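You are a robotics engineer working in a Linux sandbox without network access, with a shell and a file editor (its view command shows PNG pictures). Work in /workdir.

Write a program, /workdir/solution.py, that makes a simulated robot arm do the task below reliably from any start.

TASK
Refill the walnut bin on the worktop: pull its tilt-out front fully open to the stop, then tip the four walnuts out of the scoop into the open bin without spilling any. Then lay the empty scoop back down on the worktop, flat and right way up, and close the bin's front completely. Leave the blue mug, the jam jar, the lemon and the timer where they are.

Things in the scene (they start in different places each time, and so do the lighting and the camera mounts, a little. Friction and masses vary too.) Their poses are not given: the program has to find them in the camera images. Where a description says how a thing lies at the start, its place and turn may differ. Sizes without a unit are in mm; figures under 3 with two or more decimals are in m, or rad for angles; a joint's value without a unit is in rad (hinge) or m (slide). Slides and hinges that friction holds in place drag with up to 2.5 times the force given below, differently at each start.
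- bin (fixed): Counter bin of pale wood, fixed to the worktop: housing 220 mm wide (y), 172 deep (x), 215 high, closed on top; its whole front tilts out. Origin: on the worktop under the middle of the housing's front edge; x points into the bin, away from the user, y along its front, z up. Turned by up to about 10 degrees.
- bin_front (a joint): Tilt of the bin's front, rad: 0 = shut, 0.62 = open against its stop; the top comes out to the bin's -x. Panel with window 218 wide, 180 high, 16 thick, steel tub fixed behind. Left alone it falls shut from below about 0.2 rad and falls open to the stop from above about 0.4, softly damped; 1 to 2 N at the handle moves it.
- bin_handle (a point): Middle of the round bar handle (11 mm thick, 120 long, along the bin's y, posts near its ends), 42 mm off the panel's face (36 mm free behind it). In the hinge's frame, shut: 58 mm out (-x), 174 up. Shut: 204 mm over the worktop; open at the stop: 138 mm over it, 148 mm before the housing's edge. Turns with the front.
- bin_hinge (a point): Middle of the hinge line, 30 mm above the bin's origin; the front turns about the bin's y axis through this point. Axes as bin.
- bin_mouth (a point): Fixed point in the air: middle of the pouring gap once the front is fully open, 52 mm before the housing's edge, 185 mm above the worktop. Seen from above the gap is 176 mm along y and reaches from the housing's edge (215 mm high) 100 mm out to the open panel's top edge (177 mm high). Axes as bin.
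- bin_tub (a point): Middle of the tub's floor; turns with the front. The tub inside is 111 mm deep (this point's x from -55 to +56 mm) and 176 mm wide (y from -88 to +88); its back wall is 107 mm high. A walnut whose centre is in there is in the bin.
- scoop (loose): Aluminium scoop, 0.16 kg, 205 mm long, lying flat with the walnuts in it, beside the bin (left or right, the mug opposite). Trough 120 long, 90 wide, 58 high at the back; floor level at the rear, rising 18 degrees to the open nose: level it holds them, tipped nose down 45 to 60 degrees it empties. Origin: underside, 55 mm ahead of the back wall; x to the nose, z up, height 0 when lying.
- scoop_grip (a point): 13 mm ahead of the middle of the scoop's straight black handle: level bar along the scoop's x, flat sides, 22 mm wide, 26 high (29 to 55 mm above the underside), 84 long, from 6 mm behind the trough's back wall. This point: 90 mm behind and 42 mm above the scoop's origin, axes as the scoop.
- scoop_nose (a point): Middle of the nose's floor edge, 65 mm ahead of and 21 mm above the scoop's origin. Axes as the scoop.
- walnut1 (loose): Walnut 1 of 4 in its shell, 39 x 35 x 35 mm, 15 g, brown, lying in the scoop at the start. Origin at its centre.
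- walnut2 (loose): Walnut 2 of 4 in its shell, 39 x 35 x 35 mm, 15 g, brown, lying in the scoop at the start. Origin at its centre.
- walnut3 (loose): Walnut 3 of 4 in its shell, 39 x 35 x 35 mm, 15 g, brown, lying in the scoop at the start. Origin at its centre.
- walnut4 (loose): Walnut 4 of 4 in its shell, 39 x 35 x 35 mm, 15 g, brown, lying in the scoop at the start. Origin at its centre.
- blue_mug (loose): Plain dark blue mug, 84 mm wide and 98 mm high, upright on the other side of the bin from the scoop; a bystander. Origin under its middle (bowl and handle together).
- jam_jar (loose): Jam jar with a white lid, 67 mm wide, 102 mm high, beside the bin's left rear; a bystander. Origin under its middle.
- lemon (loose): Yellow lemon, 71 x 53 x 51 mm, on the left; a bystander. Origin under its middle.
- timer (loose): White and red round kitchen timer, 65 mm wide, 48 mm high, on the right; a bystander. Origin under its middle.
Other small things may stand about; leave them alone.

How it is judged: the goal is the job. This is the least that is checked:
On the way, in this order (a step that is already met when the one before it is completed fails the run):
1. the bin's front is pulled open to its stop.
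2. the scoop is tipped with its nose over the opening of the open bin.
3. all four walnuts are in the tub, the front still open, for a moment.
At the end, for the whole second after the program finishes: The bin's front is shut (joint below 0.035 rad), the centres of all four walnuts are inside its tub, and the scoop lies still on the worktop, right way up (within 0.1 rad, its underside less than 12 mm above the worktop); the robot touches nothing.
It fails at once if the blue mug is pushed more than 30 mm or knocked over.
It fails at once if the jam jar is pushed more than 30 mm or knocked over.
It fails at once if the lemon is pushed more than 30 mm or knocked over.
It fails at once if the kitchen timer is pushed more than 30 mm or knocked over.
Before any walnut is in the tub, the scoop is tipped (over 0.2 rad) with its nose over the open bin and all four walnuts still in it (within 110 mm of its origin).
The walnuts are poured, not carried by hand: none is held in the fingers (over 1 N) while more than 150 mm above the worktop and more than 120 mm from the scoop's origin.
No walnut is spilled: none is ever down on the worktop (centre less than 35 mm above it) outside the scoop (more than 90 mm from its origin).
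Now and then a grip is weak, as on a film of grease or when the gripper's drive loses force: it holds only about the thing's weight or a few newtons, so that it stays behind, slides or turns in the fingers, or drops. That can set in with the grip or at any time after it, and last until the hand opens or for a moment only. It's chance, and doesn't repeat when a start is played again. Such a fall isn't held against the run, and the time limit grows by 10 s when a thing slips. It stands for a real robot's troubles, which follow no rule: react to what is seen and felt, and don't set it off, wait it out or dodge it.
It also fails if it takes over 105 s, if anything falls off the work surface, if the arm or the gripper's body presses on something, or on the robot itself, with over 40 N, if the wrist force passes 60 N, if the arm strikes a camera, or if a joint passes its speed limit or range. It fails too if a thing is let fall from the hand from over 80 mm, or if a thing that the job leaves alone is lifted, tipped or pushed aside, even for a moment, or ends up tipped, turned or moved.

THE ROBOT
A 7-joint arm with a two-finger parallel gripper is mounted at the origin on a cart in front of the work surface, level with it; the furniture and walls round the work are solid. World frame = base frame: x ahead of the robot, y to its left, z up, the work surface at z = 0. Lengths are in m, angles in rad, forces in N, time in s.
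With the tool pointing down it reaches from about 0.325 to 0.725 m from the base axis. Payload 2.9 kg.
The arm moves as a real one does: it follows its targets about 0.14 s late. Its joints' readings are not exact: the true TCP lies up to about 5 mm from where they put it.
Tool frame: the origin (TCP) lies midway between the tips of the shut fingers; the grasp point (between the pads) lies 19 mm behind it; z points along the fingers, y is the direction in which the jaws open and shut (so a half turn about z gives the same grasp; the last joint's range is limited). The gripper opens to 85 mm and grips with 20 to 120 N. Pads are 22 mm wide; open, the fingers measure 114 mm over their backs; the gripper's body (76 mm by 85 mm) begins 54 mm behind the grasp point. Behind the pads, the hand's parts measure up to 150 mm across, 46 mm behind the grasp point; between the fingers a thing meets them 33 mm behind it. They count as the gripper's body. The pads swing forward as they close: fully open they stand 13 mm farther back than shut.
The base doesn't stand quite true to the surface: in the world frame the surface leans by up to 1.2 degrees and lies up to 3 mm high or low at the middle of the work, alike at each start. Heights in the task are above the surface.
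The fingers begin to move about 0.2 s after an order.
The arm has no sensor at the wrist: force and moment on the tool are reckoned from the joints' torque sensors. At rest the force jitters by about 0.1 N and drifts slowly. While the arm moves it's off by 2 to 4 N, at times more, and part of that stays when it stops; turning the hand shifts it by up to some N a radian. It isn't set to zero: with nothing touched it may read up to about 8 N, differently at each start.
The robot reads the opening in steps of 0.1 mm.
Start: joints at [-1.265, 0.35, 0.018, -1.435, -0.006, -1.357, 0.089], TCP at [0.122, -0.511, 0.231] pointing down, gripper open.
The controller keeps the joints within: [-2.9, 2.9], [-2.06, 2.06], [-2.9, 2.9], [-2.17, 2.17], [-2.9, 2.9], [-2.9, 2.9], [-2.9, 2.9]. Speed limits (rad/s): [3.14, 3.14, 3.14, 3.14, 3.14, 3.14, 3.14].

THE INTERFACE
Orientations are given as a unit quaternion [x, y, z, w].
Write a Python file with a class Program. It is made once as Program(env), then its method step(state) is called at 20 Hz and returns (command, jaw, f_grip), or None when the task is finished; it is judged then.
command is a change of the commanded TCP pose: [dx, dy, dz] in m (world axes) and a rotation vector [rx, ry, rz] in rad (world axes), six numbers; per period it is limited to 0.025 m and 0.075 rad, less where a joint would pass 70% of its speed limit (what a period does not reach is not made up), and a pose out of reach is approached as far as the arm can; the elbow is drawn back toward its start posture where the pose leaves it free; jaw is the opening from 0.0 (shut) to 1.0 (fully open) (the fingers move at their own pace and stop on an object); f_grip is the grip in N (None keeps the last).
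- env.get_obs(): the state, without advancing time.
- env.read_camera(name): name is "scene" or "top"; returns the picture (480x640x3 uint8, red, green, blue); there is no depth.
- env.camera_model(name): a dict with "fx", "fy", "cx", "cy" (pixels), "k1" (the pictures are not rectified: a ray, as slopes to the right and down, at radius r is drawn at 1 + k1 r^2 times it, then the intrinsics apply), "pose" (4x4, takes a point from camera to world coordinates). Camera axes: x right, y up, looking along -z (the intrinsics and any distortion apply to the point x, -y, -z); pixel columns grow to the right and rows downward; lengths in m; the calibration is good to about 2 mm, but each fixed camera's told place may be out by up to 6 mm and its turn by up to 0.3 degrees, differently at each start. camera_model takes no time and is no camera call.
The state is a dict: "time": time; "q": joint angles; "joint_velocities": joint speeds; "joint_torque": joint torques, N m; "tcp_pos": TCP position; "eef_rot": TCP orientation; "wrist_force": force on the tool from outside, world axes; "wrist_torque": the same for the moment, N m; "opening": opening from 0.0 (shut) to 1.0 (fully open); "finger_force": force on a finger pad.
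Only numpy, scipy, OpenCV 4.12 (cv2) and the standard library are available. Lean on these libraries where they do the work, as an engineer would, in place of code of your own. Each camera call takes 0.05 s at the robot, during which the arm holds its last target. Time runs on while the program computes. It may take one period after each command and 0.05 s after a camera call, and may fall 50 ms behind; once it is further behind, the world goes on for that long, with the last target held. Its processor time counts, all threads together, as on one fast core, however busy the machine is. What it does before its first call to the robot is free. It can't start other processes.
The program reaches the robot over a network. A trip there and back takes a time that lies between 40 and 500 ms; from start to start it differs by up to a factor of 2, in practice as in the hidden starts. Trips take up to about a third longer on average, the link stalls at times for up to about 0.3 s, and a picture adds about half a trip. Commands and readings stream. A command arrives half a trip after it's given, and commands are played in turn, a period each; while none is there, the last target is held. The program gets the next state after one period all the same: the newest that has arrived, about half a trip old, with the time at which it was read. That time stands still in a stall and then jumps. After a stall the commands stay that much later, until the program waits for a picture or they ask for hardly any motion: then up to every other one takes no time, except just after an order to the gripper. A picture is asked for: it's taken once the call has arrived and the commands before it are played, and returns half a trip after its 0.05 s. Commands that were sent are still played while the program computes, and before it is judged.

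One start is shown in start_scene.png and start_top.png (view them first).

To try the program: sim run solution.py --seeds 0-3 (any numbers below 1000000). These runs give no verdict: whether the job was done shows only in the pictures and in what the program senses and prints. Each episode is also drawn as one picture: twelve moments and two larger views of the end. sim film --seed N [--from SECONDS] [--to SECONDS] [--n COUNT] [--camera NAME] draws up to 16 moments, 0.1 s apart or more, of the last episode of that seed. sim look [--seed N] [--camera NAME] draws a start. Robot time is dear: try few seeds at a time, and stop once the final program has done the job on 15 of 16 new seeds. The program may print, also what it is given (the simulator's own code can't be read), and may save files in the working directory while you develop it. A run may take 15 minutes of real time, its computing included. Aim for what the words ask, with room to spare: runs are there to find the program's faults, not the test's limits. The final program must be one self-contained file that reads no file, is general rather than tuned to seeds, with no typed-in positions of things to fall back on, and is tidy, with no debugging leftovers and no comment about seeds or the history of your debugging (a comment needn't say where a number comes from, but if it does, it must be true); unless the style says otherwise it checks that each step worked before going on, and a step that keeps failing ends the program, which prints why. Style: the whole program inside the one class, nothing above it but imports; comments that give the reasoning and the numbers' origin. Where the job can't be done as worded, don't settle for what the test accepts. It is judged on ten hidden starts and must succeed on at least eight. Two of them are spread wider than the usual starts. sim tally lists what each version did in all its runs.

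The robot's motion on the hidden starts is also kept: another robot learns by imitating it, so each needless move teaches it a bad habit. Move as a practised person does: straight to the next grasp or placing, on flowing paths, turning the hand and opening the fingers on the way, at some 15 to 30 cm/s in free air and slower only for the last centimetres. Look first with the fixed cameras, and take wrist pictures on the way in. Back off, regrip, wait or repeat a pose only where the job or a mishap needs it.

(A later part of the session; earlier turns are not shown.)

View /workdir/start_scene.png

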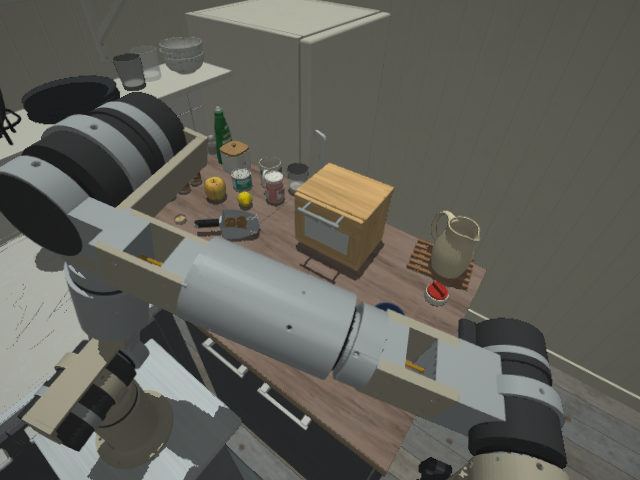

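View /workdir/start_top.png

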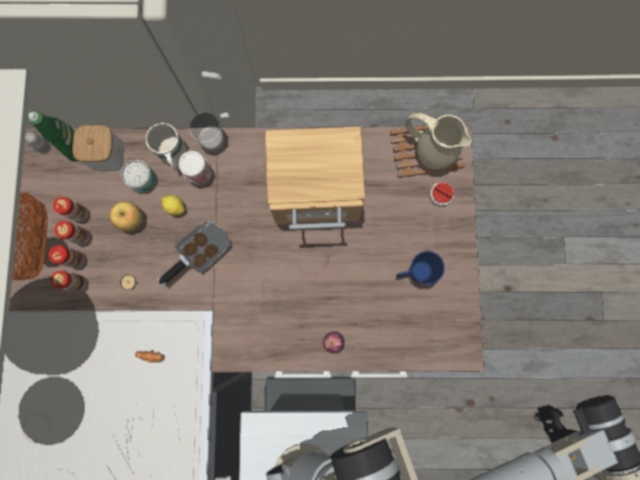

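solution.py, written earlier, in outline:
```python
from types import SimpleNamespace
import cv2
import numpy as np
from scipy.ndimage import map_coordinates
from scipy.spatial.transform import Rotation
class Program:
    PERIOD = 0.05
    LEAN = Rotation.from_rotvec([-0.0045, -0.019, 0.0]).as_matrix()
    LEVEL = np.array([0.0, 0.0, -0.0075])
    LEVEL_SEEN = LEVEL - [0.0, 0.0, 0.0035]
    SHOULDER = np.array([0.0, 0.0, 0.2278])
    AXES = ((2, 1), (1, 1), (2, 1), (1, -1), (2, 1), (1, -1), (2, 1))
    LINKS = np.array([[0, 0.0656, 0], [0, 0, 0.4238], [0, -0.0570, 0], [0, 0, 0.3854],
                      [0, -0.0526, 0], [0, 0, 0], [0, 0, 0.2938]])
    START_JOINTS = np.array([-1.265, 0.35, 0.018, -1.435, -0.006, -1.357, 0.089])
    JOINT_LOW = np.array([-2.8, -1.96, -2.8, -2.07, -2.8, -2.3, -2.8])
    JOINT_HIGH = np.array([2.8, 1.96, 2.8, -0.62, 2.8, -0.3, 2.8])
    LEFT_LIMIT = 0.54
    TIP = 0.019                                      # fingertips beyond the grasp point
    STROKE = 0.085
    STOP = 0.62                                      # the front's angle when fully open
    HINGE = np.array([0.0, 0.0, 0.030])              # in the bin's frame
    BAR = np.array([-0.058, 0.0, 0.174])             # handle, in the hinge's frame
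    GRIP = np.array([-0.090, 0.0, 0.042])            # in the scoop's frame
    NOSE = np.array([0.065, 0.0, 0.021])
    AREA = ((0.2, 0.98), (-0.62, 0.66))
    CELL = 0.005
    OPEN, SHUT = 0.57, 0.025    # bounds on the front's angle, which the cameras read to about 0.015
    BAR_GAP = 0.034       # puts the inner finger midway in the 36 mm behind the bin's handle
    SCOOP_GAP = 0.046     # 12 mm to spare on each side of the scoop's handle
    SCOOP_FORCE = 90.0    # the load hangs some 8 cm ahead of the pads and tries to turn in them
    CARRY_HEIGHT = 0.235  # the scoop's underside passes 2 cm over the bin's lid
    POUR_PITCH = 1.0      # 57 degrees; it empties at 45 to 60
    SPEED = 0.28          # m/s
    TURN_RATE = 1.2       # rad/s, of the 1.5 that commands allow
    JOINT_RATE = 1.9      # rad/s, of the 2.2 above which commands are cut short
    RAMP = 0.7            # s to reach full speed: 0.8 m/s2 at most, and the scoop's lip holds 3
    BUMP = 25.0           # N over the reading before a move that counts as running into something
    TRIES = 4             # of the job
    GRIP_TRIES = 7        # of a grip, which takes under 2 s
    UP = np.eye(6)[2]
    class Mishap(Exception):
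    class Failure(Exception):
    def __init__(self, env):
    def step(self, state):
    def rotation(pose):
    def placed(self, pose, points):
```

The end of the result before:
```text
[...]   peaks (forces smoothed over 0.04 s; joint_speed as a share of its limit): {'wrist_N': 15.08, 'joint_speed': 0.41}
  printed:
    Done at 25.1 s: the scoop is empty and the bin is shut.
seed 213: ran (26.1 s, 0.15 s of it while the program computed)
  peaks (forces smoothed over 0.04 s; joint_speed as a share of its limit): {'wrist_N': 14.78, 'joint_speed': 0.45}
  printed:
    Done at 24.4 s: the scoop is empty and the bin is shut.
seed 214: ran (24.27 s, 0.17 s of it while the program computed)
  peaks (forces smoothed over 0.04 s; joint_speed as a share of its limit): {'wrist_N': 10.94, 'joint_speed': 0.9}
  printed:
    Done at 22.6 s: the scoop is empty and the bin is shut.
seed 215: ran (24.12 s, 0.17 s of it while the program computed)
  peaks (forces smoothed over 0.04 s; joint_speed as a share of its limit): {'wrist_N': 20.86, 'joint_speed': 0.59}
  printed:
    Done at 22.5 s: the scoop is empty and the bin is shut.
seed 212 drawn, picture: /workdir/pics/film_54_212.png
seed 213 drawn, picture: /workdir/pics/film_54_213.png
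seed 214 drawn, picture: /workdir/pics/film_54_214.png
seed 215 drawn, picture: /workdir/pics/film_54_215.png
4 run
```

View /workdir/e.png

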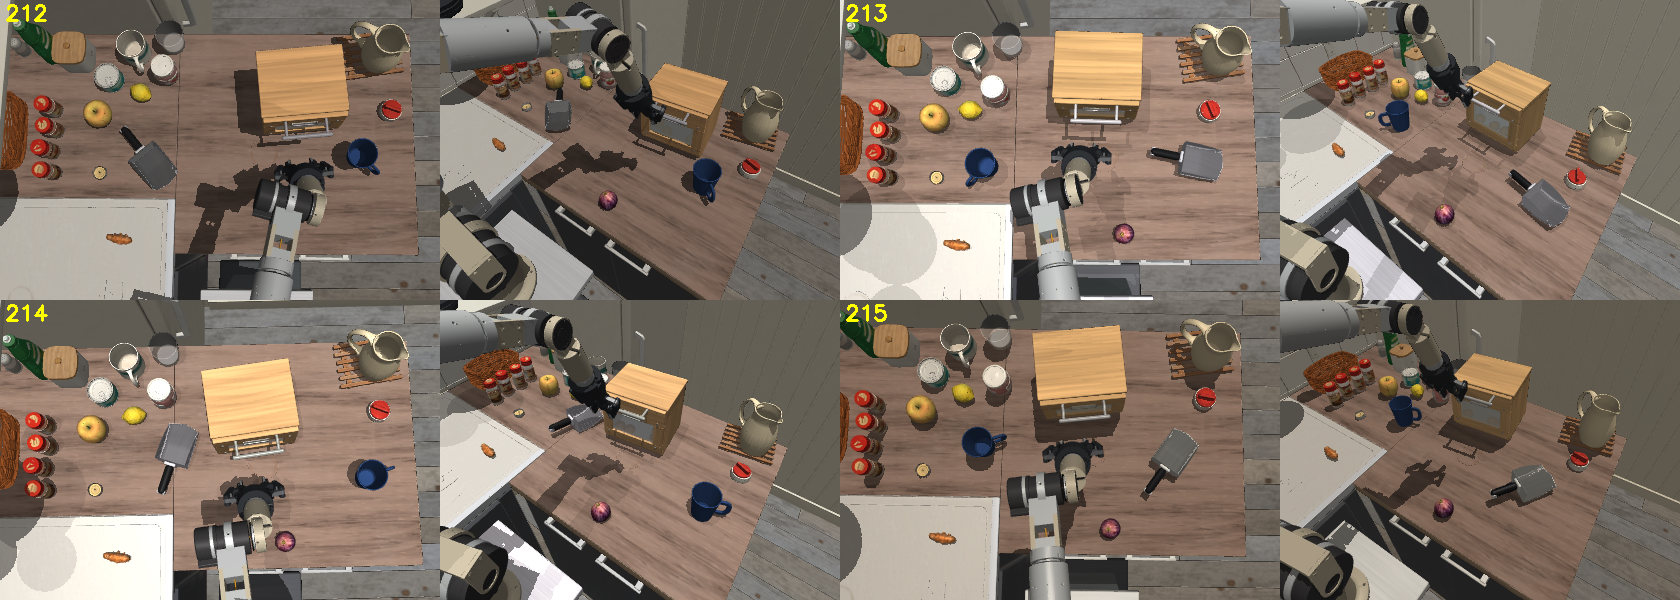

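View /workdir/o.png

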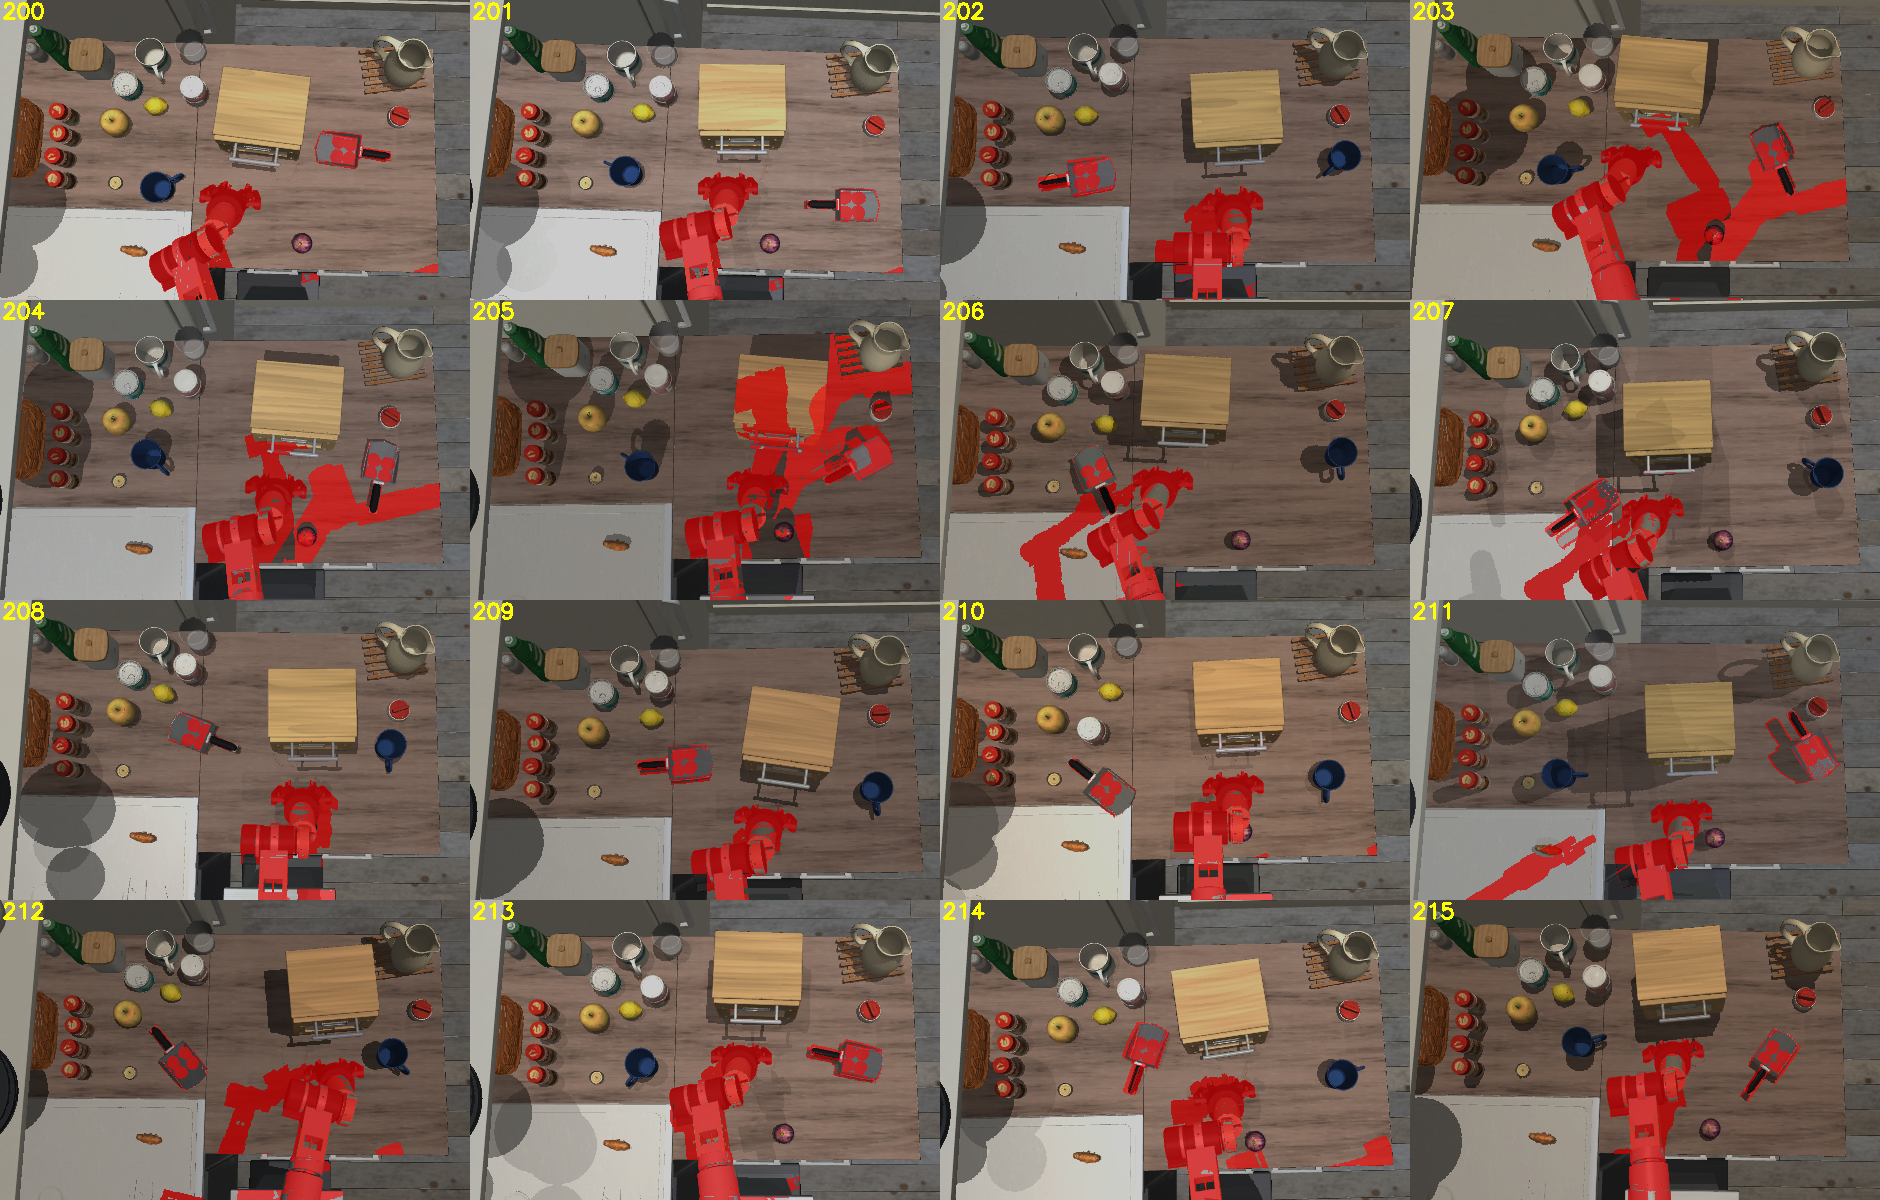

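```bash
cd /workdir && sim look --seed 214 --camera top; cat > tv.py <<'E'
import pickle,glob,os,numpy as np
np.set_printoptions(precision=2,suppress=True,linewidth=200)
for f in sorted(glob.glob('data/run_*.pkl'),key=os.path.getmtime)[-22:]:
    L=pickle.load(open(f,'rb'))['log'];V=np.array([r[0]['joint_velocities'] for r in L]);t=np.array([r[0]['time'] for r in L]);Q=np.array([r[0]['q'] for r in L])
    k,j=np.unravel_index(abs(V).argmax(),V.shape)
    print(f[9:13],'j',j+1,'t %.1f'%t[k],L[k][4],V[max(k-6,0):k+5,j],'dt max %.2f'%np.diff(t[max(k-12,0):k+3]).max(),'q6 %.2f q4 %.2f'%(Q[k,5],Q[k,3]))
E
python3 tv.py
```

View /workdir/pics/film_54_214.png

```text
picture: /workdir/pics/look_111.png
2375 j 7 t 7.1 take_scoop/follow [-0.99 -1.2  -1.38 -1.52 -1.61 -1.67 -1.69 -1.68 -1.64 -1.59 -1.54] dt max 0.05 q6 -0.75 q4 -2.01
2377 j 6 t 14.8 pour/follow [0.79 0.85 0.89 0.92 0.95 0.96 0.97 0.96 0.93 0.87 0.76] dt max 0.05 q6 -1.77 q4 -1.40
2378 j 3 t 22.6 shut_front/follow [-0.35 -0.29 -0.21 -0.6  -1.05 -1.42 -1.57 -1.52 -1.3  -0.95 -0.5 ] dt max 0.05 q6 -1.00 q4 -2.03
2376 j 7 t 8.7 open_front/follow [-1.   -1.09 -1.16 -1.22 -1.26 -1.3  -1.31 -1.29 -1.23 -1.14 -1.01] dt max 0.05 q6 -1.25 q4 -1.57
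2599 j 7 t 7.2 take_scoop/follow [-0.66 -0.81 -0.95 -1.06 -1.15 -1.2  -1.23 -1.23 -1.21 -1.18 -1.14] dt max 0.05 q6 -0.79 q4 -2.01
2598 j 7 t 7.6 take_scoop/follow [-1.8  -1.81 -1.8  -1.79 -1.81 -1.82 -1.83 -1.83 -1.8  -1.73 -1.62] dt max 0.05 q6 -1.11 q4 -1.86
2597 j 7 t 7.0 take_scoop/follow [-0.88 -1.09 -1.31 -1.5  -1.64 -1.72 -1.76 -1.74 -1.68 -1.59 -1.46] dt max 0.05 q6 -0.94 q4 -1.79
2600 j 7 t 16.5 pour/follow [-1.01 -1.08 -1.12 -1.14 -1.17 -1.18 -1.19 -1.1  -1.05 -0.98 -0.88] dt max 0.05 q6 -1.23 q4 -1.67
2629 j 7 t 16.0 pour/follow [-0.88 -0.95 -1.01 -1.07 -1.11 -1.11 -1.26 -1.15 -1.08 -1.02 -0.93] dt max 0.05 q6 -1.42 q4 -1.53
2640 j 7 t 21.3 shut_front/follow [-1.18 -1.22 -1.26 -1.31 -1.37 -1.4  -1.41 -1.39 -1.31 -1.19 -1.03] dt max 0.05 q6 -0.95 q4 -2.01
2643 j 7 t 7.2 take_scoop/follow [-1.24 -1.44 -1.6  -1.72 -1.78 -1.81 -1.82 -1.81 -1.79 -1.76 -1.72] dt max 0.05 q6 -1.21 q4 -1.88
2637 j 6 t 15.7 pour/follow [0.96 1.08 1.17 1.24 1.28 1.3  1.31 1.3  1.3  1.27 1.2 ] dt max 0.05 q6 -1.70 q4 -1.39
2988 j 7 t 7.2 refill/take_scoop/follow [-0.73 -0.86 -0.97 -1.05 -1.1  -1.13 -1.14 -1.12 -1.1  -1.07 -1.04] dt max 0.05 q6 -0.84 q4 -1.96
2982 j 6 t 14.8 refill/pour/put_back/follow [0.69 0.76 0.81 0.85 0.88 0.9  0.92 0.92 0.9  0.87 0.8 ] dt max 0.05 q6 -1.77 q4 -1.40
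2983 j 7 t 7.2 refill/take_scoop/follow [-1.22 -1.4  -1.58 -1.71 -1.79 -1.84 -1.85 -1.85 -1.83 -1.75 -1.72] dt max 0.05 q6 -1.19 q4 -1.88
2986 j 7 t 12.2 refill/take_scoop/follow [0.54 0.7  0.85 0.99 1.07 1.13 1.15 1.12 1.1  1.05 0.98] dt max 0.05 q6 -0.82 q4 -1.88
3144 j 6 t 46.5 refill/pour/pour/put_back/follow [1.2  1.29 1.35 1.39 1.41 1.42 1.43 1.43 1.41 1.32 1.31] dt max 0.05 q6 -1.64 q4 -1.51
3177 j 5 t 15.7 refill/pour/put_back/follow [-0.68 -0.83 -0.96 -1.07 -1.13 -1.05 -1.22 -1.2  -1.15 -1.15 -1.1 ] dt max 0.05 q6 -1.51 q4 -1.33
3176 j 7 t 17.2 refill/pour/put_back/follow [-0.77 -0.79 -0.81 -0.83 -0.85 -0.87 -0.88 -0.87 -0.84 -0.78 -0.71] dt max 0.05 q6 -1.31 q4 -1.46
3175 j 5 t 17.4 refill/pour/put_back/follow [-0.93 -1.08 -1.22 -1.32 -1.4  -1.41 -1.45 -1.45 -1.42 -1.37 -1.29] dt max 0.05 q6 -1.23 q4 -1.44
3555 j 7 t 22.0 refill/follow [-1.03 -1.06 -1.1  -1.13 -1.17 -1.21 -1.23 -1.23 -1.2  -1.13 -1.02] dt max 0.05 q6 -1.01 q4 -1.90
3557 j 7 t 20.3 refill/follow [-1.04 -1.07 -1.11 -1.16 -1.22 -1.27 -1.31 -1.3  -1.26 -1.16 -1.02] dt max 0.05 q6 -0.92 q4 -1.84
```

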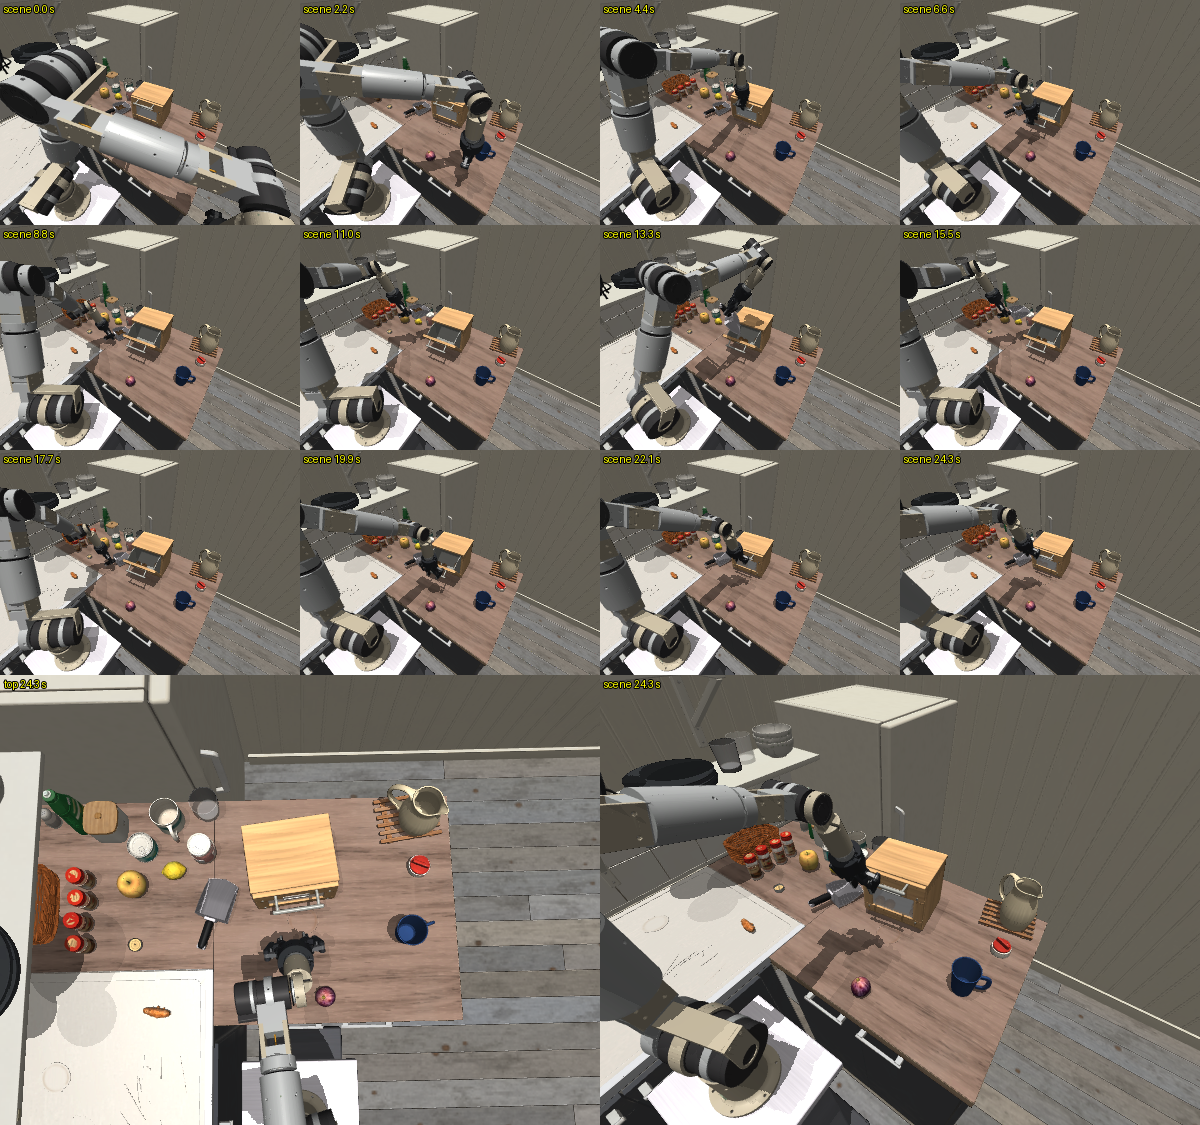

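```bash
cd /workdir && cat > t214.py <<'E'
import cv2,pickle,glob,numpy as np,io,contextlib
from solution import Program,Rotation
np.set_printoptions(precision=2,suppress=True,linewidth=170)
D=[pickle.load(open(f,'rb')) for f in sorted(glob.glob('data/p*.pkl'))]
m=dict(D[0]['top_m']); T=np.eye(4);T[:3,3]=np.mean([d['top_m']['pose'][:3,3] for d in D],0);T[:3,:3]=Rotation.from_matrix([d['top_m']['pose'][:3,:3] for d in D]).mean().as_matrix();m['pose']=T
class E:
    def read_camera(s,n): return cv2.imread('pics/look_111.png')[...,::-1]
    def camera_model(s,n): return m
p=Program(E());p.survey();b,s,tc,tt=p.bin,p.scoop,p.to_covered,p.to_things;print(b,s)
class P(Program):
    def survey(p): p.bin,p.scoop,p.to_covered,p.to_things=b,s,tc,tt
    def see_front(p,f): return p.angle if p.gap==0 else 0
    def check_poured(p): pass
p=P(None);q=p.START_JOINTS.copy();op=.085
for i in range(3000):
    out=p.step(dict(time=i*.05,q=q,wrist_force=np.zeros(3),opening=op/.085,finger_force=90.))
    if out is None: break
    op=max(p.gap,.0205 if p.gap==0 else .0101);qn=p.predict_joints(p.pose[None,None],.05)[0,0]
    if i%6==0 and i>70: print('%.1f'%(i*.05),qn,(qn-q)/.05)
    q=qn
E
python3 t214.py; python3 - <<'E'
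import pickle,numpy as np
np.set_printoptions(precision=2,suppress=True,linewidth=170)
L=pickle.load(open('/workdir/data/run_2378.pkl','rb'))['log']
for r in L:
    if 21.6<r[0]['time']<23.2: print('%.2f'%r[0]['time'],r[0]['q'],r[0]['joint_velocities'],r[1])
E
```

```text
[ 0.59 -0.02  0.    0.14  0.    0.  ] [ 0.58  0.22  0.   -0.3   0.    0.  ]
3.6 [-0.11  0.23  0.17 -1.71 -0.04 -1.06  1.5 ] [ 0.09 -0.19 -0.17 -0.35  0.09  0.27 -0.1 ]
3.9 [-0.08  0.17  0.12 -1.85 -0.01 -0.96  1.46] [ 0.09 -0.19 -0.17 -0.45  0.09  0.39 -0.11]
4.2 [-0.06  0.13  0.07 -1.98  0.01 -0.83  1.43] [ 0.08 -0.1  -0.14 -0.39  0.07  0.4  -0.1 ]
4.5 [-0.03  0.12  0.04 -2.04  0.03 -0.76  1.41] [ 0.07 -0.   -0.08 -0.09  0.03  0.11 -0.04]
4.8 [-0.02  0.12  0.02 -2.04  0.03 -0.75  1.41] [ 0.06 -0.   -0.06  0.02  0.01 -0.02 -0.01]
5.1 [ 0.    0.07 -0.   -2.01  0.03 -0.83  1.41] [ 0.05 -0.29 -0.06  0.2  -0.01 -0.5   0.01]
5.4 [ 0.03  0.01  0.   -1.93  0.03 -0.98  1.4 ] [ 0.16 -0.06  0.1   0.23 -0.06 -0.35 -0.11]
5.7 [ 0.12  0.04  0.07 -1.88 -0.01 -1.04  1.33] [ 0.37  0.21  0.31  0.23 -0.18 -0.18 -0.29]
6.0 [ 0.23  0.12  0.16 -1.79 -0.08 -1.1   1.23] [ 0.39  0.3   0.27  0.32 -0.26 -0.17 -0.32]
6.3 [ 0.35  0.22  0.23 -1.68 -0.17 -1.14  1.13] [ 0.36  0.32  0.19  0.36 -0.3  -0.14 -0.36]
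6.6 [ 0.43  0.3   0.24 -1.64 -0.23 -1.13  1.06] [ 0.2   0.21 -0.1  -0.09 -0.1   0.28 -0.07]
6.9 [ 0.48  0.38  0.19 -1.72 -0.25 -0.96  1.08] [ 0.15  0.35 -0.21 -0.32 -0.09  0.67  0.12]
7.2 [ 0.51  0.49  0.13 -1.78 -0.28 -0.78  1.11] [ 0.1   0.34 -0.18 -0.09 -0.05  0.44  0.05]
7.5 [ 0.54  0.53  0.09 -1.78 -0.27 -0.74  1.11] [ 0.07  0.03 -0.09  0.02  0.06  0.02 -0.05]
7.8 [ 0.56  0.54  0.06 -1.78 -0.25 -0.74  1.09] [ 0.06  0.01 -0.08  0.02  0.06 -0.01 -0.05]
8.1 [ 0.57  0.53  0.04 -1.77 -0.23 -0.76  1.07] [ 0.04 -0.06 -0.06  0.05  0.07 -0.11 -0.07]
8.4 [ 0.58  0.51  0.03 -1.75 -0.21 -0.79  1.05] [ 0.03 -0.1  -0.04  0.07  0.07 -0.16 -0.07]
8.7 [ 0.59  0.43  0.02 -1.69 -0.18 -0.92  1.02] [ 0.01 -0.32 -0.    0.28  0.09 -0.59 -0.13]
9.0 [ 0.59  0.35  0.03 -1.58 -0.16 -1.11  0.98] [ 0.   -0.24  0.    0.41  0.06 -0.65 -0.08]
9.3 [ 0.6   0.27 -0.   -1.52 -0.15 -1.26  1.05] [ 0.04 -0.3  -0.2  -0.05  0.03 -0.31  0.49]
9.6 [ 0.61  0.17 -0.08 -1.62 -0.14 -1.29  1.27] [-0.01 -0.31 -0.26 -0.37  0.01 -0.05  0.74]
9.9 [ 0.56  0.13 -0.13 -1.64 -0.08 -1.34  1.33] [-0.3  -0.   -0.09  0.2   0.43 -0.28 -0.24]
10.2 [ 0.42  0.17 -0.14 -1.51  0.1  -1.47  1.17] [-0.52  0.22 -0.    0.47  0.63 -0.52 -0.56]
10.5 [ 0.26  0.25 -0.13 -1.38  0.27 -1.64  1.04] [-0.57  0.29  0.1   0.45  0.52 -0.58 -0.37]
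10.8 [ 0.09  0.35 -0.08 -1.24  0.41 -1.82  0.96] [-0.56  0.34  0.21  0.44  0.42 -0.58 -0.17]
11.1 [-0.08  0.46  0.01 -1.11  0.52 -1.98  0.94] [-0.51  0.38  0.31  0.42  0.35 -0.53  0.02]
11.4 [-0.19  0.55  0.1  -1.02  0.59 -2.09  0.97] [-0.28  0.19  0.28  0.19  0.12 -0.22  0.11]
11.7 [-0.24  0.57  0.16 -1.01  0.59 -2.11  0.99] [-0.1  -0.02  0.17 -0.03 -0.06  0.03  0.05]
12.0 [-0.26  0.56  0.21 -1.02  0.57 -2.1   1.  ] [-0.08 -0.02  0.14 -0.03 -0.05  0.02  0.04]
12.3 [-0.26  0.52  0.23 -1.06  0.53 -2.05  1.  ] [ 0.14 -0.32 -0.   -0.33 -0.28  0.35 -0.05]
12.6 [-0.13  0.34  0.2  -1.26  0.37 -1.83  1.01] [ 0.62 -0.72 -0.13 -0.81 -0.69  0.96  0.18]
12.9 [ 0.09  0.15  0.18 -1.51  0.12 -1.53  1.16] [ 0.75 -0.51  0.01 -0.84 -0.92  0.96  0.72]
13.2 [ 0.27  0.08  0.2  -1.69 -0.13 -1.33  1.36] [ 0.46  0.01  0.1  -0.28 -0.62  0.39  0.33]
13.5 [ 0.35  0.16  0.24 -1.63 -0.2  -1.29  1.24] [ 0.19  0.36  0.14  0.41 -0.08  0.04 -0.73]
13.8 [ 0.4   0.26  0.26 -1.57 -0.22 -1.23  1.06] [ 0.15  0.31 -0.04 -0.05 -0.07  0.4  -0.36]
14.1 [ 0.45  0.35  0.21 -1.67 -0.24 -1.05  1.06] [ 0.16  0.28 -0.21 -0.38 -0.07  0.66  0.11]
14.4 [ 0.49  0.45  0.15 -1.75 -0.26 -0.86  1.09] [ 0.15  0.35 -0.2  -0.22 -0.08  0.57  0.11]
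14.7 [ 0.53  0.52  0.1  -1.78 -0.27 -0.76  1.11] [ 0.09  0.13 -0.12 -0.03  0.03  0.17 -0.01]
15.0 [ 0.55  0.54  0.07 -1.78 -0.25 -0.74  1.1 ] [ 0.07  0.02 -0.09  0.02  0.06  0.02 -0.05]
15.3 [ 0.57  0.54  0.05 -1.77 -0.24 -0.74  1.08] [ 0.06 -0.   -0.07  0.02  0.06 -0.01 -0.05]
15.6 [ 0.58  0.49  0.04 -1.75 -0.21 -0.8   1.06] [ 0.05 -0.31 -0.02  0.13  0.11 -0.43 -0.1 ]
15.9 [ 0.59  0.38  0.04 -1.67 -0.18 -0.99  1.02] [ 0.02 -0.32 -0.    0.35  0.09 -0.66 -0.13]
16.2 [ 0.59  0.32  0.03 -1.59 -0.16 -1.13  0.97] [-0.06 -0.2  -0.04  0.08  0.07 -0.26 -0.27]
16.5 [ 0.54  0.23 -0.01 -1.67 -0.12 -1.12  0.79] [-0.27 -0.35 -0.17 -0.42  0.17  0.13 -0.86]
16.8 [ 0.44  0.13 -0.07 -1.78 -0.07 -1.1   0.49] [-0.34 -0.28 -0.23 -0.3   0.17  0.05 -1.03]
17.1 [ 0.33  0.07 -0.14 -1.85 -0.02 -1.1   0.17] [-0.39 -0.16 -0.26 -0.15  0.15 -0.03 -1.12]
17.4 [ 0.23  0.06 -0.2  -1.88  0.02 -1.09 -0.1 ] [-0.25  0.04 -0.12 -0.13  0.09  0.13 -0.61]
17.7 [ 0.2   0.12 -0.21 -1.96  0.04 -0.94 -0.18] [-0.08  0.36  0.04 -0.36  0.11  0.7  -0.11]
18.0 [ 0.17  0.2  -0.19 -2.02  0.07 -0.8  -0.2 ] [-0.05  0.13  0.05 -0.07  0.03  0.2  -0.03]
18.3 [ 0.17  0.21 -0.18 -2.03  0.07 -0.79 -0.2 ] [-0.02 -0.01  0.03 -0.   -0.01  0.01  0.01]
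18.6 [ 0.16  0.2  -0.17 -2.02  0.07 -0.77 -0.2 ] [-0.02 -0.08  0.03  0.04  0.04  0.13 -0.02]
18.9 [ 0.16  0.14 -0.17 -2.    0.08 -0.74 -0.2 ] [-0.01 -0.18  0.02  0.07  0.04  0.13 -0.02]
19.2 [ 0.15  0.11 -0.16 -1.98  0.1  -0.68 -0.22] [-0.04 -0.02  0.04  0.08  0.1   0.28 -0.07]
19.5 [ 0.14  0.13 -0.14 -1.94  0.11 -0.66 -0.22] [-0.03  0.07  0.04  0.14 -0.01 -0.07  0.03]
19.8 [ 0.15  0.09 -0.14 -1.94  0.09 -0.7  -0.19] [ 0.12 -0.31 -0.   -0.07 -0.16 -0.23  0.23]
20.1 [ 0.2  -0.04 -0.13 -1.96  0.03 -0.81 -0.09] [ 0.11 -0.38  0.07 -0.03 -0.17 -0.34  0.27]
20.4 [ 0.2  -0.08 -0.12 -1.96  0.01 -0.85 -0.06] [-0.   -0.02  0.01 -0.   -0.01 -0.02  0.01]
Done at 20.5 s: the scoop is empty and the bin is shut.
21.65 [ 0.69  0.18 -0.04 -1.92 -0.11 -0.94 -2.36] [-0.26 -0.34 -0.26 -0.33  0.14  0.01 -0.55] [ 0.39  0.13  0.17  3.05  0.11 -0.  ]
21.70 [ 0.67  0.16 -0.05 -1.93 -0.11 -0.94 -2.39] [-0.27 -0.33 -0.27 -0.31  0.13 -0.   -0.56] [ 0.38  0.11  0.17  3.05  0.11 -0.  ]
21.75 [ 0.66  0.15 -0.07 -1.95 -0.1  -0.94 -2.42] [-0.28 -0.32 -0.27 -0.28  0.13 -0.   -0.58] [ 0.38  0.1   0.17  3.04  0.11 -0.  ]
21.80 [ 0.64  0.13 -0.08 -1.96 -0.09 -0.94 -2.45] [-0.29 -0.3  -0.28 -0.26  0.12 -0.   -0.6 ] [ 0.38  0.08  0.18  3.04  0.1  -0.  ]
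21.85 [ 0.63  0.12 -0.09 -1.97 -0.09 -0.94 -2.48] [-0.3  -0.29 -0.29 -0.24  0.12 -0.   -0.62] [ 0.38  0.07  0.18  3.04  0.1  -0.  ]
21.90 [ 0.61  0.1  -0.11 -1.98 -0.08 -0.94 -2.51] [-0.31 -0.28 -0.29 -0.21  0.11 -0.05 -0.63] [ 0.38  0.06  0.18  3.04  0.1  -0.  ]
21.95 [ 0.6   0.09 -0.12 -1.99 -0.08 -0.94 -2.54] [-0.33 -0.26 -0.3  -0.19  0.11 -0.06 -0.65] [ 0.38  0.04  0.18  3.03  0.1  -0.  ]
22.00 [ 0.58  0.08 -0.14 -2.   -0.07 -0.95 -2.58] [-0.34 -0.24 -0.31 -0.16  0.1  -0.07 -0.66] [ 0.37  0.03  0.18  3.03  0.1  -0.  ]
22.05 [ 0.56  0.07 -0.15 -2.01 -0.07 -0.95 -2.61] [-0.34 -0.22 -0.32 -0.14  0.1  -0.07 -0.68] [ 0.37  0.02  0.18  3.03  0.09 -0.  ]
22.10 [ 0.55  0.06 -0.17 -2.02 -0.06 -0.95 -2.65] [-0.35 -0.2  -0.33 -0.11  0.1  -0.08 -0.7 ] [ 0.37  0.    0.18  3.03  0.09 -0.  ]
22.15 [ 0.53  0.05 -0.19 -2.02 -0.06 -0.96 -2.68] [-0.36 -0.18 -0.34 -0.09  0.09 -0.09 -0.71] [ 0.37 -0.01  0.18  3.02  0.09 -0.  ]
22.20 [ 0.51  0.04 -0.2  -2.02 -0.05 -0.96 -2.72] [-0.37 -0.15 -0.35 -0.06  0.09 -0.1  -0.73] [ 0.37 -0.03  0.19  3.02  0.09 -0.  ]
22.25 [ 0.49  0.03 -0.22 -2.03 -0.05 -0.97 -2.75] [-0.38 -0.13 -0.35 -0.03  0.09 -0.1  -0.75] [ 0.37 -0.04  0.19  3.02  0.09 -0.  ]
22.30 [ 0.47  0.03 -0.24 -2.03 -0.04 -0.97 -2.79] [-0.4  -0.1  -0.35 -0.01  0.09 -0.1  -0.77] [ 0.36 -0.05  0.19  3.02  0.08 -0.  ]
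22.35 [ 0.45  0.02 -0.26 -2.03 -0.04 -0.98 -2.83] [-0.47 -0.09 -0.29 -0.    0.08 -0.11 -0.74] [ 0.36 -0.06  0.19  3.01  0.08 -0.  ]
22.40 [ 0.43  0.02 -0.27 -2.03 -0.03 -0.98 -2.86] [-0.49 -0.13 -0.21 -0.03 -0.   -0.1  -0.55] [ 0.36 -0.07  0.19  3.01  0.08 -0.  ]
22.45 [ 0.41  0.01 -0.29 -2.03 -0.04 -0.99 -2.88] [-0.02 -0.12 -0.6  -0.03 -0.03 -0.12 -0.33] [ 0.36 -0.08  0.19  3.01  0.08 -0.  ]
22.50 [ 0.43  0.01 -0.33 -2.03 -0.04 -0.99 -2.9 ] [ 0.72 -0.07 -1.05  0.   -0.05 -0.09 -0.19] [ 0.36 -0.09  0.18  3.01  0.08 -0.  ]
22.55 [ 0.48  0.   -0.39 -2.03 -0.04 -1.   -2.9 ] [ 1.14 -0.04 -1.42 -0.   -0.1  -0.09 -0.1 ] [ 0.36 -0.09  0.18  3.01  0.08 -0.  ]
22.60 [ 0.54  0.   -0.47 -2.03 -0.04 -1.   -2.91] [ 1.35 -0.03 -1.57 -0.   -0.1  -0.07 -0.05] [ 0.36 -0.1   0.18  3.01  0.08 -0.  ]
22.65 [ 0.61 -0.   -0.55 -2.03 -0.05 -1.01 -2.91] [ 1.36 -0.02 -1.52 -0.   -0.09 -0.03 -0.03] [ 0.36 -0.1   0.17  3.01  0.08 -0.  ]
22.70 [ 0.67 -0.   -0.62 -2.03 -0.05 -1.01 -2.91] [ 1.17 -0.01 -1.3   0.   -0.08  0.   -0.02] [ 0.36 -0.1   0.16  3.01  0.08 -0.  ]
22.75 [ 0.73 -0.   -0.67 -2.03 -0.06 -1.01 -2.91] [ 0.83 -0.01 -0.95 -0.   -0.07  0.04 -0.01] [ 0.36 -0.1   0.16  3.01  0.08 -0.  ]
22.80 [ 0.76 -0.   -0.71 -2.03 -0.06 -1.   -2.91] [ 0.41 -0.   -0.5  -0.13 -0.06  0.19 -0.  ] [ 0.36 -0.1   0.15  3.01  0.08 -0.  ]
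22.85 [ 0.77 -0.   -0.72 -2.04 -0.06 -0.99 -2.91] [-0.02  0.   -0.05 -0.24 -0.07  0.27 -0.  ] [ 0.36 -0.1   0.14  3.01  0.08 -0.  ]
22.90 [ 0.76 -0.   -0.72 -2.06 -0.07 -0.97 -2.91] [-0.42  0.    0.34 -0.31 -0.06  0.32  0.  ] [ 0.36 -0.1   0.14  3.01  0.08 -0.  ]
22.95 [ 0.73 -0.   -0.69 -2.07 -0.07 -0.95 -2.91] [-0.73 -0.    0.64 -0.33 -0.04  0.35  0.  ] [ 0.36 -0.1   0.14  3.01  0.08 -0.  ]
23.00 [ 0.69 -0.   -0.66 -2.09 -0.07 -0.94 -2.91] [-0.86  0.    0.81 -0.33 -0.04  0.36  0.  ] [ 0.36 -0.1   0.14  3.01  0.08 -0.  ]
23.05 [ 0.64 -0.   -0.61 -2.11 -0.07 -0.92 -2.91] [-0.88  0.03  0.82 -0.3  -0.03  0.33  0.  ] [ 0.36 -0.1   0.14  3.01  0.08 -0.  ]
23.10 [ 0.6   0.   -0.58 -2.12 -0.08 -0.9  -2.91] [-0.78  0.03  0.73 -0.25 -0.02  0.29  0.  ] [ 0.36 -0.1   0.14  3.01  0.08 -0.  ]
23.15 [ 0.57  0.   -0.54 -2.13 -0.08 -0.89 -2.91] [-0.66  0.02  0.62 -0.2  -0.02  0.22 -0.  ] [ 0.36 -0.1   0.14  3.01  0.08 -0.  ]
```

```bash
cd /workdir && sim tally | tail -30; python3 - <<'E'
import pickle,numpy as np
np.set_printoptions(precision=2,suppress=True,linewidth=170)
for pid in (3557,3555,3175,3177):
    L=pickle.load(open(f'/workdir/data/run_{pid}.pkl','rb'))['log']
    t=np.array([r[0]['time'] for r in L]);Q=np.array([r[0]['q'] for r in L]);V=np.array([r[0]['joint_velocities'] for r in L])
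    print(pid,'gaps',[(round(t[i],1),round(t[i+1]-t[i],2)) for i in np.where(np.diff(t)>.08)[0]])
    J=abs(V[2:]-2*V[1:-1]+V[:-2])
    for k in np.argsort(-J.max(1))[:5]:
        j=J[k].argmax();print('  t %.2f j%d'%(t[k+1],j+1),V[max(k-2,0):k+5,j],L[k+1][4])
E
```

```text
version 1, probe.py: 2 runs, on seeds 0-1; peak wrist force 0 N, highest fall 0 mm, largest shift of a thing to be left alone 0 mm
version 2, cal.py: 1 runs, on seeds 1; peak wrist force 26 N, highest fall 0 mm, largest shift of a thing to be left alone 0 mm
version 3, probe.py: 12 runs, on seeds 3-14; peak wrist force 0 N, highest fall 0 mm, largest shift of a thing to be left alone 0 mm
version 4, dev.py: 4 runs, on seeds 0-3; peak wrist force 23 N, highest fall 130 mm, largest shift of a thing to be left alone 0 mm
version 5, dev.py: 8 runs, on seeds 4-11; peak wrist force 31 N, highest fall 153 mm, largest shift of a thing to be left alone 0 mm
version 6, dev.py: 4 runs, on seeds 4,11,42,103; peak wrist force 21 N, highest fall 144 mm, largest shift of a thing to be left alone 0 mm
version 7, fault.py: 1 runs, on seeds 12; peak wrist force 19 N, highest fall 157 mm, largest shift of a thing to be left alone 0 mm
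version 8, dev.py: 4 runs, on seeds 52,63,69-70; peak wrist force 18 N, highest fall 137 mm, largest shift of a thing to be left alone 0 mm
version 9, dev.py: 2 runs, on seeds 43,70; peak wrist force 22 N, highest fall 106 mm, largest shift of a thing to be left alone 0 mm
version 10, solution.py as it stands: 16 runs, on seeds 200-215; peak wrist force 21 N, highest fall 150 mm, largest shift of a thing to be left alone 0 mm
3557 gaps [(np.float64(0.0), np.float64(0.52)), (np.float64(9.1), np.float64(0.23)), (np.float64(21.1), np.float64(0.23))]
  t 11.21 j7 [-0.08 -0.11  0.1  -0.57 -0.35 -0.34 -0.55] refill/pour/carry/follow
  t 11.16 j7 [ 0.02 -0.08 -0.11  0.1  -0.57 -0.35 -0.34] refill/pour/carry/follow
  t 10.06 j7 [-0.    0.04  0.06  0.29  0.01 -0.1  -0.03] refill/pour/carry/follow
  t 21.94 j7 [-0.   -0.    0.03  0.26  0.02  0.02 -0.  ] refill/shut_front/follow
  t 9.36 j7 [-0.02 -0.02 -0.02 -0.24 -0.05 -0.01  0.04] refill/pour/carry/follow
3555 gaps [(np.float64(0.0), np.float64(0.52)), (np.float64(9.4), np.float64(0.24)), (np.float64(22.7), np.float64(0.24))]
  t 13.87 j7 [-0.16 -0.11 -0.15 -0.47 -0.1  -0.08 -0.08] refill/pour/carry/follow
  t 13.92 j7 [-0.11 -0.15 -0.47 -0.1  -0.08 -0.08 -0.06] refill/pour/carry/follow
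  t 16.47 j7 [0.22 0.18 0.21 0.33 0.13 0.12 0.12] refill/pour/put_back/follow
  t 8.93 j5 [-0.    0.03  0.03 -0.12  0.04  0.11  0.01] refill/take_scoop/follow
  t 10.12 j7 [ 0.04 -0.04 -0.02 -0.17 -0.01 -0.03  0.03] refill/pour/carry/follow
3175 gaps [(np.float64(0.0), np.float64(0.59)), (np.float64(9.5), np.float64(0.26)), (np.float64(23.6), np.float64(0.25))]
  t 14.95 j7 [-0.67 -0.48 -0.77 -0.43 -0.74 -0.93 -0.85] refill/pour/carry/follow
  t 14.90 j7 [-0.55 -0.67 -0.48 -0.77 -0.43 -0.74 -0.93] refill/pour/carry/follow
  t 13.10 j7 [-0.08 -0.1  -0.2   0.01 -0.4  -0.26 -0.62] refill/pour/carry/follow
  t 24.50 j7 [ 0.16  0.19 -0.01 -0.17  0.27  0.28  0.29] refill/shut_front/follow
  t 13.35 j7 [-0.26 -0.62 -0.55 -0.91 -0.66 -0.88 -1.08] refill/pour/carry/follow
3177 gaps [(np.float64(0.0), np.float64(0.59)), (np.float64(10.0), np.float64(0.29)), (np.float64(21.6), np.float64(0.29))]
  t 4.24 j7 [-0.03 -0.03 -0.02 -0.72 -0.01  0.03 -0.03] refill/open_front/follow
  t 13.88 j7 [-0.55 -0.55 -0.56  0.03 -0.6  -0.57 -0.54] refill/pour/carry/follow
  t 5.59 j5 [ 0.02  0.02  0.01  0.36 -0.01 -0.02 -0.  ] refill/open_front/follow
  t 4.19 j7 [-0.03 -0.03 -0.03 -0.02 -0.72 -0.01  0.03] refill/open_front/wait
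  t 13.93 j7 [-0.55 -0.56  0.03 -0.6  -0.57 -0.54 -0.55] refill/pour/carry/follow
```

```bash
cd /workdir && sim film --seed 214 --from 9.6 --to 17.1 --n 16 --camera scene; sim film --seed 214 --from 11.2 --to 14.2 --n 6 --camera scene
```

```text
picture: /workdir/pics/part_19_214.png
picture: /workdir/pics/part_20_214.png
```

View /workdir/pics/part_19_214.png

View /workdir/pics/part_20_214.png

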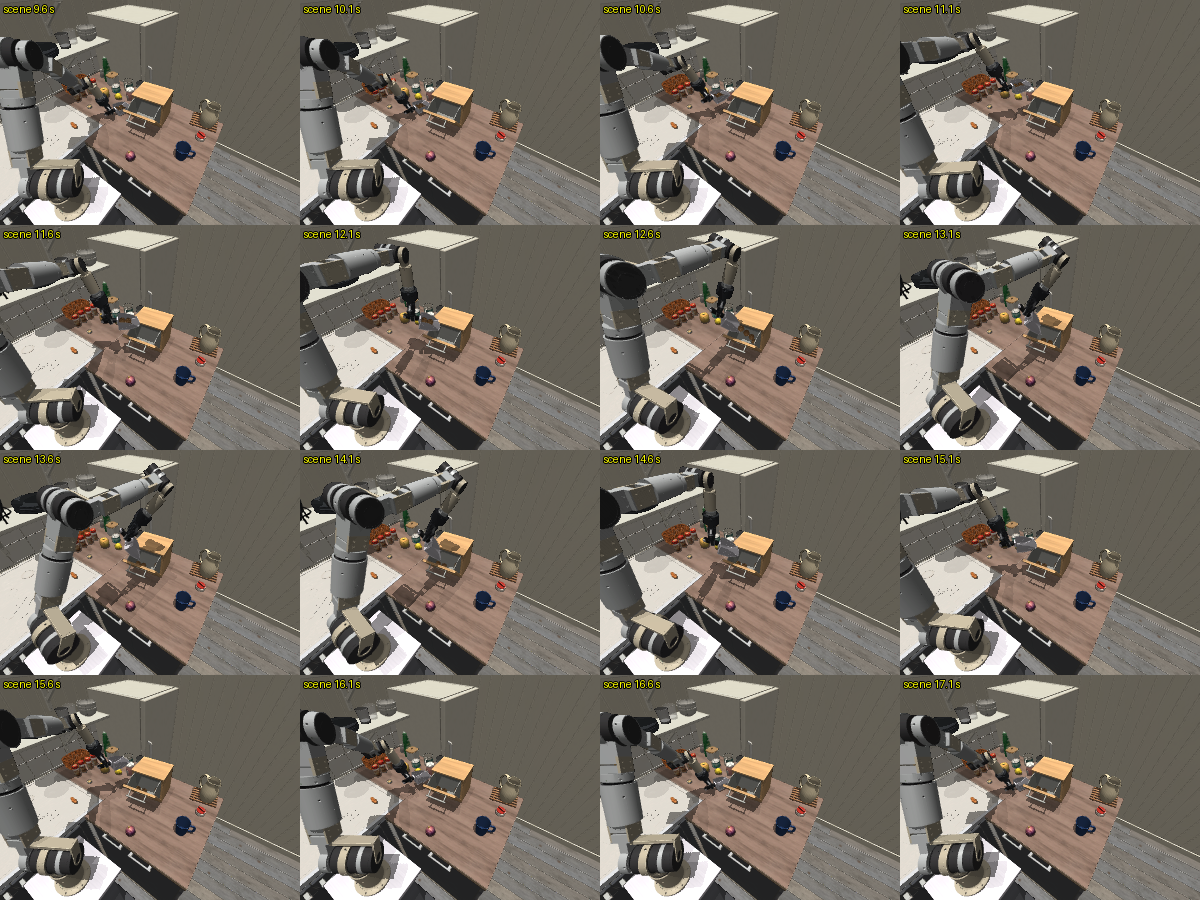

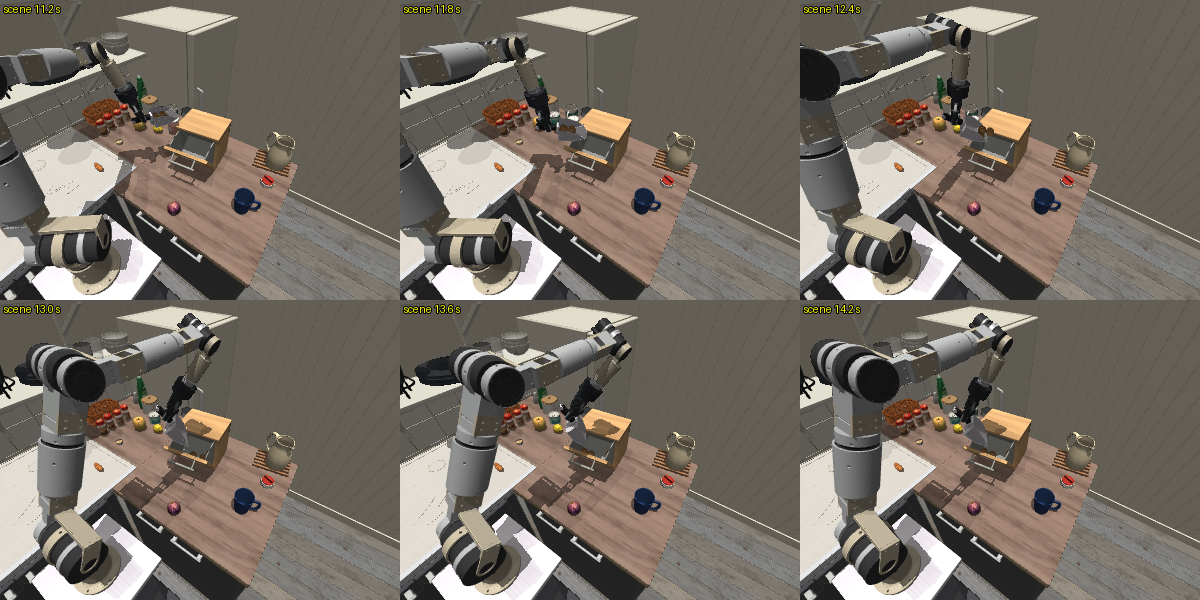

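```bash
cd /workdir && md5sum solution.py; python3 - <<'E'
import ast
s=open('solution.py').read();t=ast.parse(s)
print([type(n).__name__ for n in t.body],max(map(len,s.splitlines())),len(s.splitlines()))
names=[n.name for n in t.body[-1].body if isinstance(n,ast.FunctionDef)]
print('unused',[n for n in names if s.count('.'+n)==0])
E
grep -niE 'seed|debug|todo|open\(|pickle' solution.py; grep -n 'print(' solution.py
```

```text
f439d1064a6102ce979b02782ab8ecce  solution.py
['ImportFrom', 'Import', 'Import', 'ImportFrom', 'ImportFrom', 'ClassDef'] 118 989
unused ['__init__', 'step']
101:            print(f"Stopped at {state['time']:.1f} s: {failure}")
847:            print(f"The grip on the scoop gave way at {self.state['time']:.1f} s; taking it again.")
983:                print(f"Mishap at {self.state['time']:.1f} s: {mishap}.")
987:            print(f"Done at {self.state['time']:.1f} s: the scoop is empty and the bin is shut.")
```

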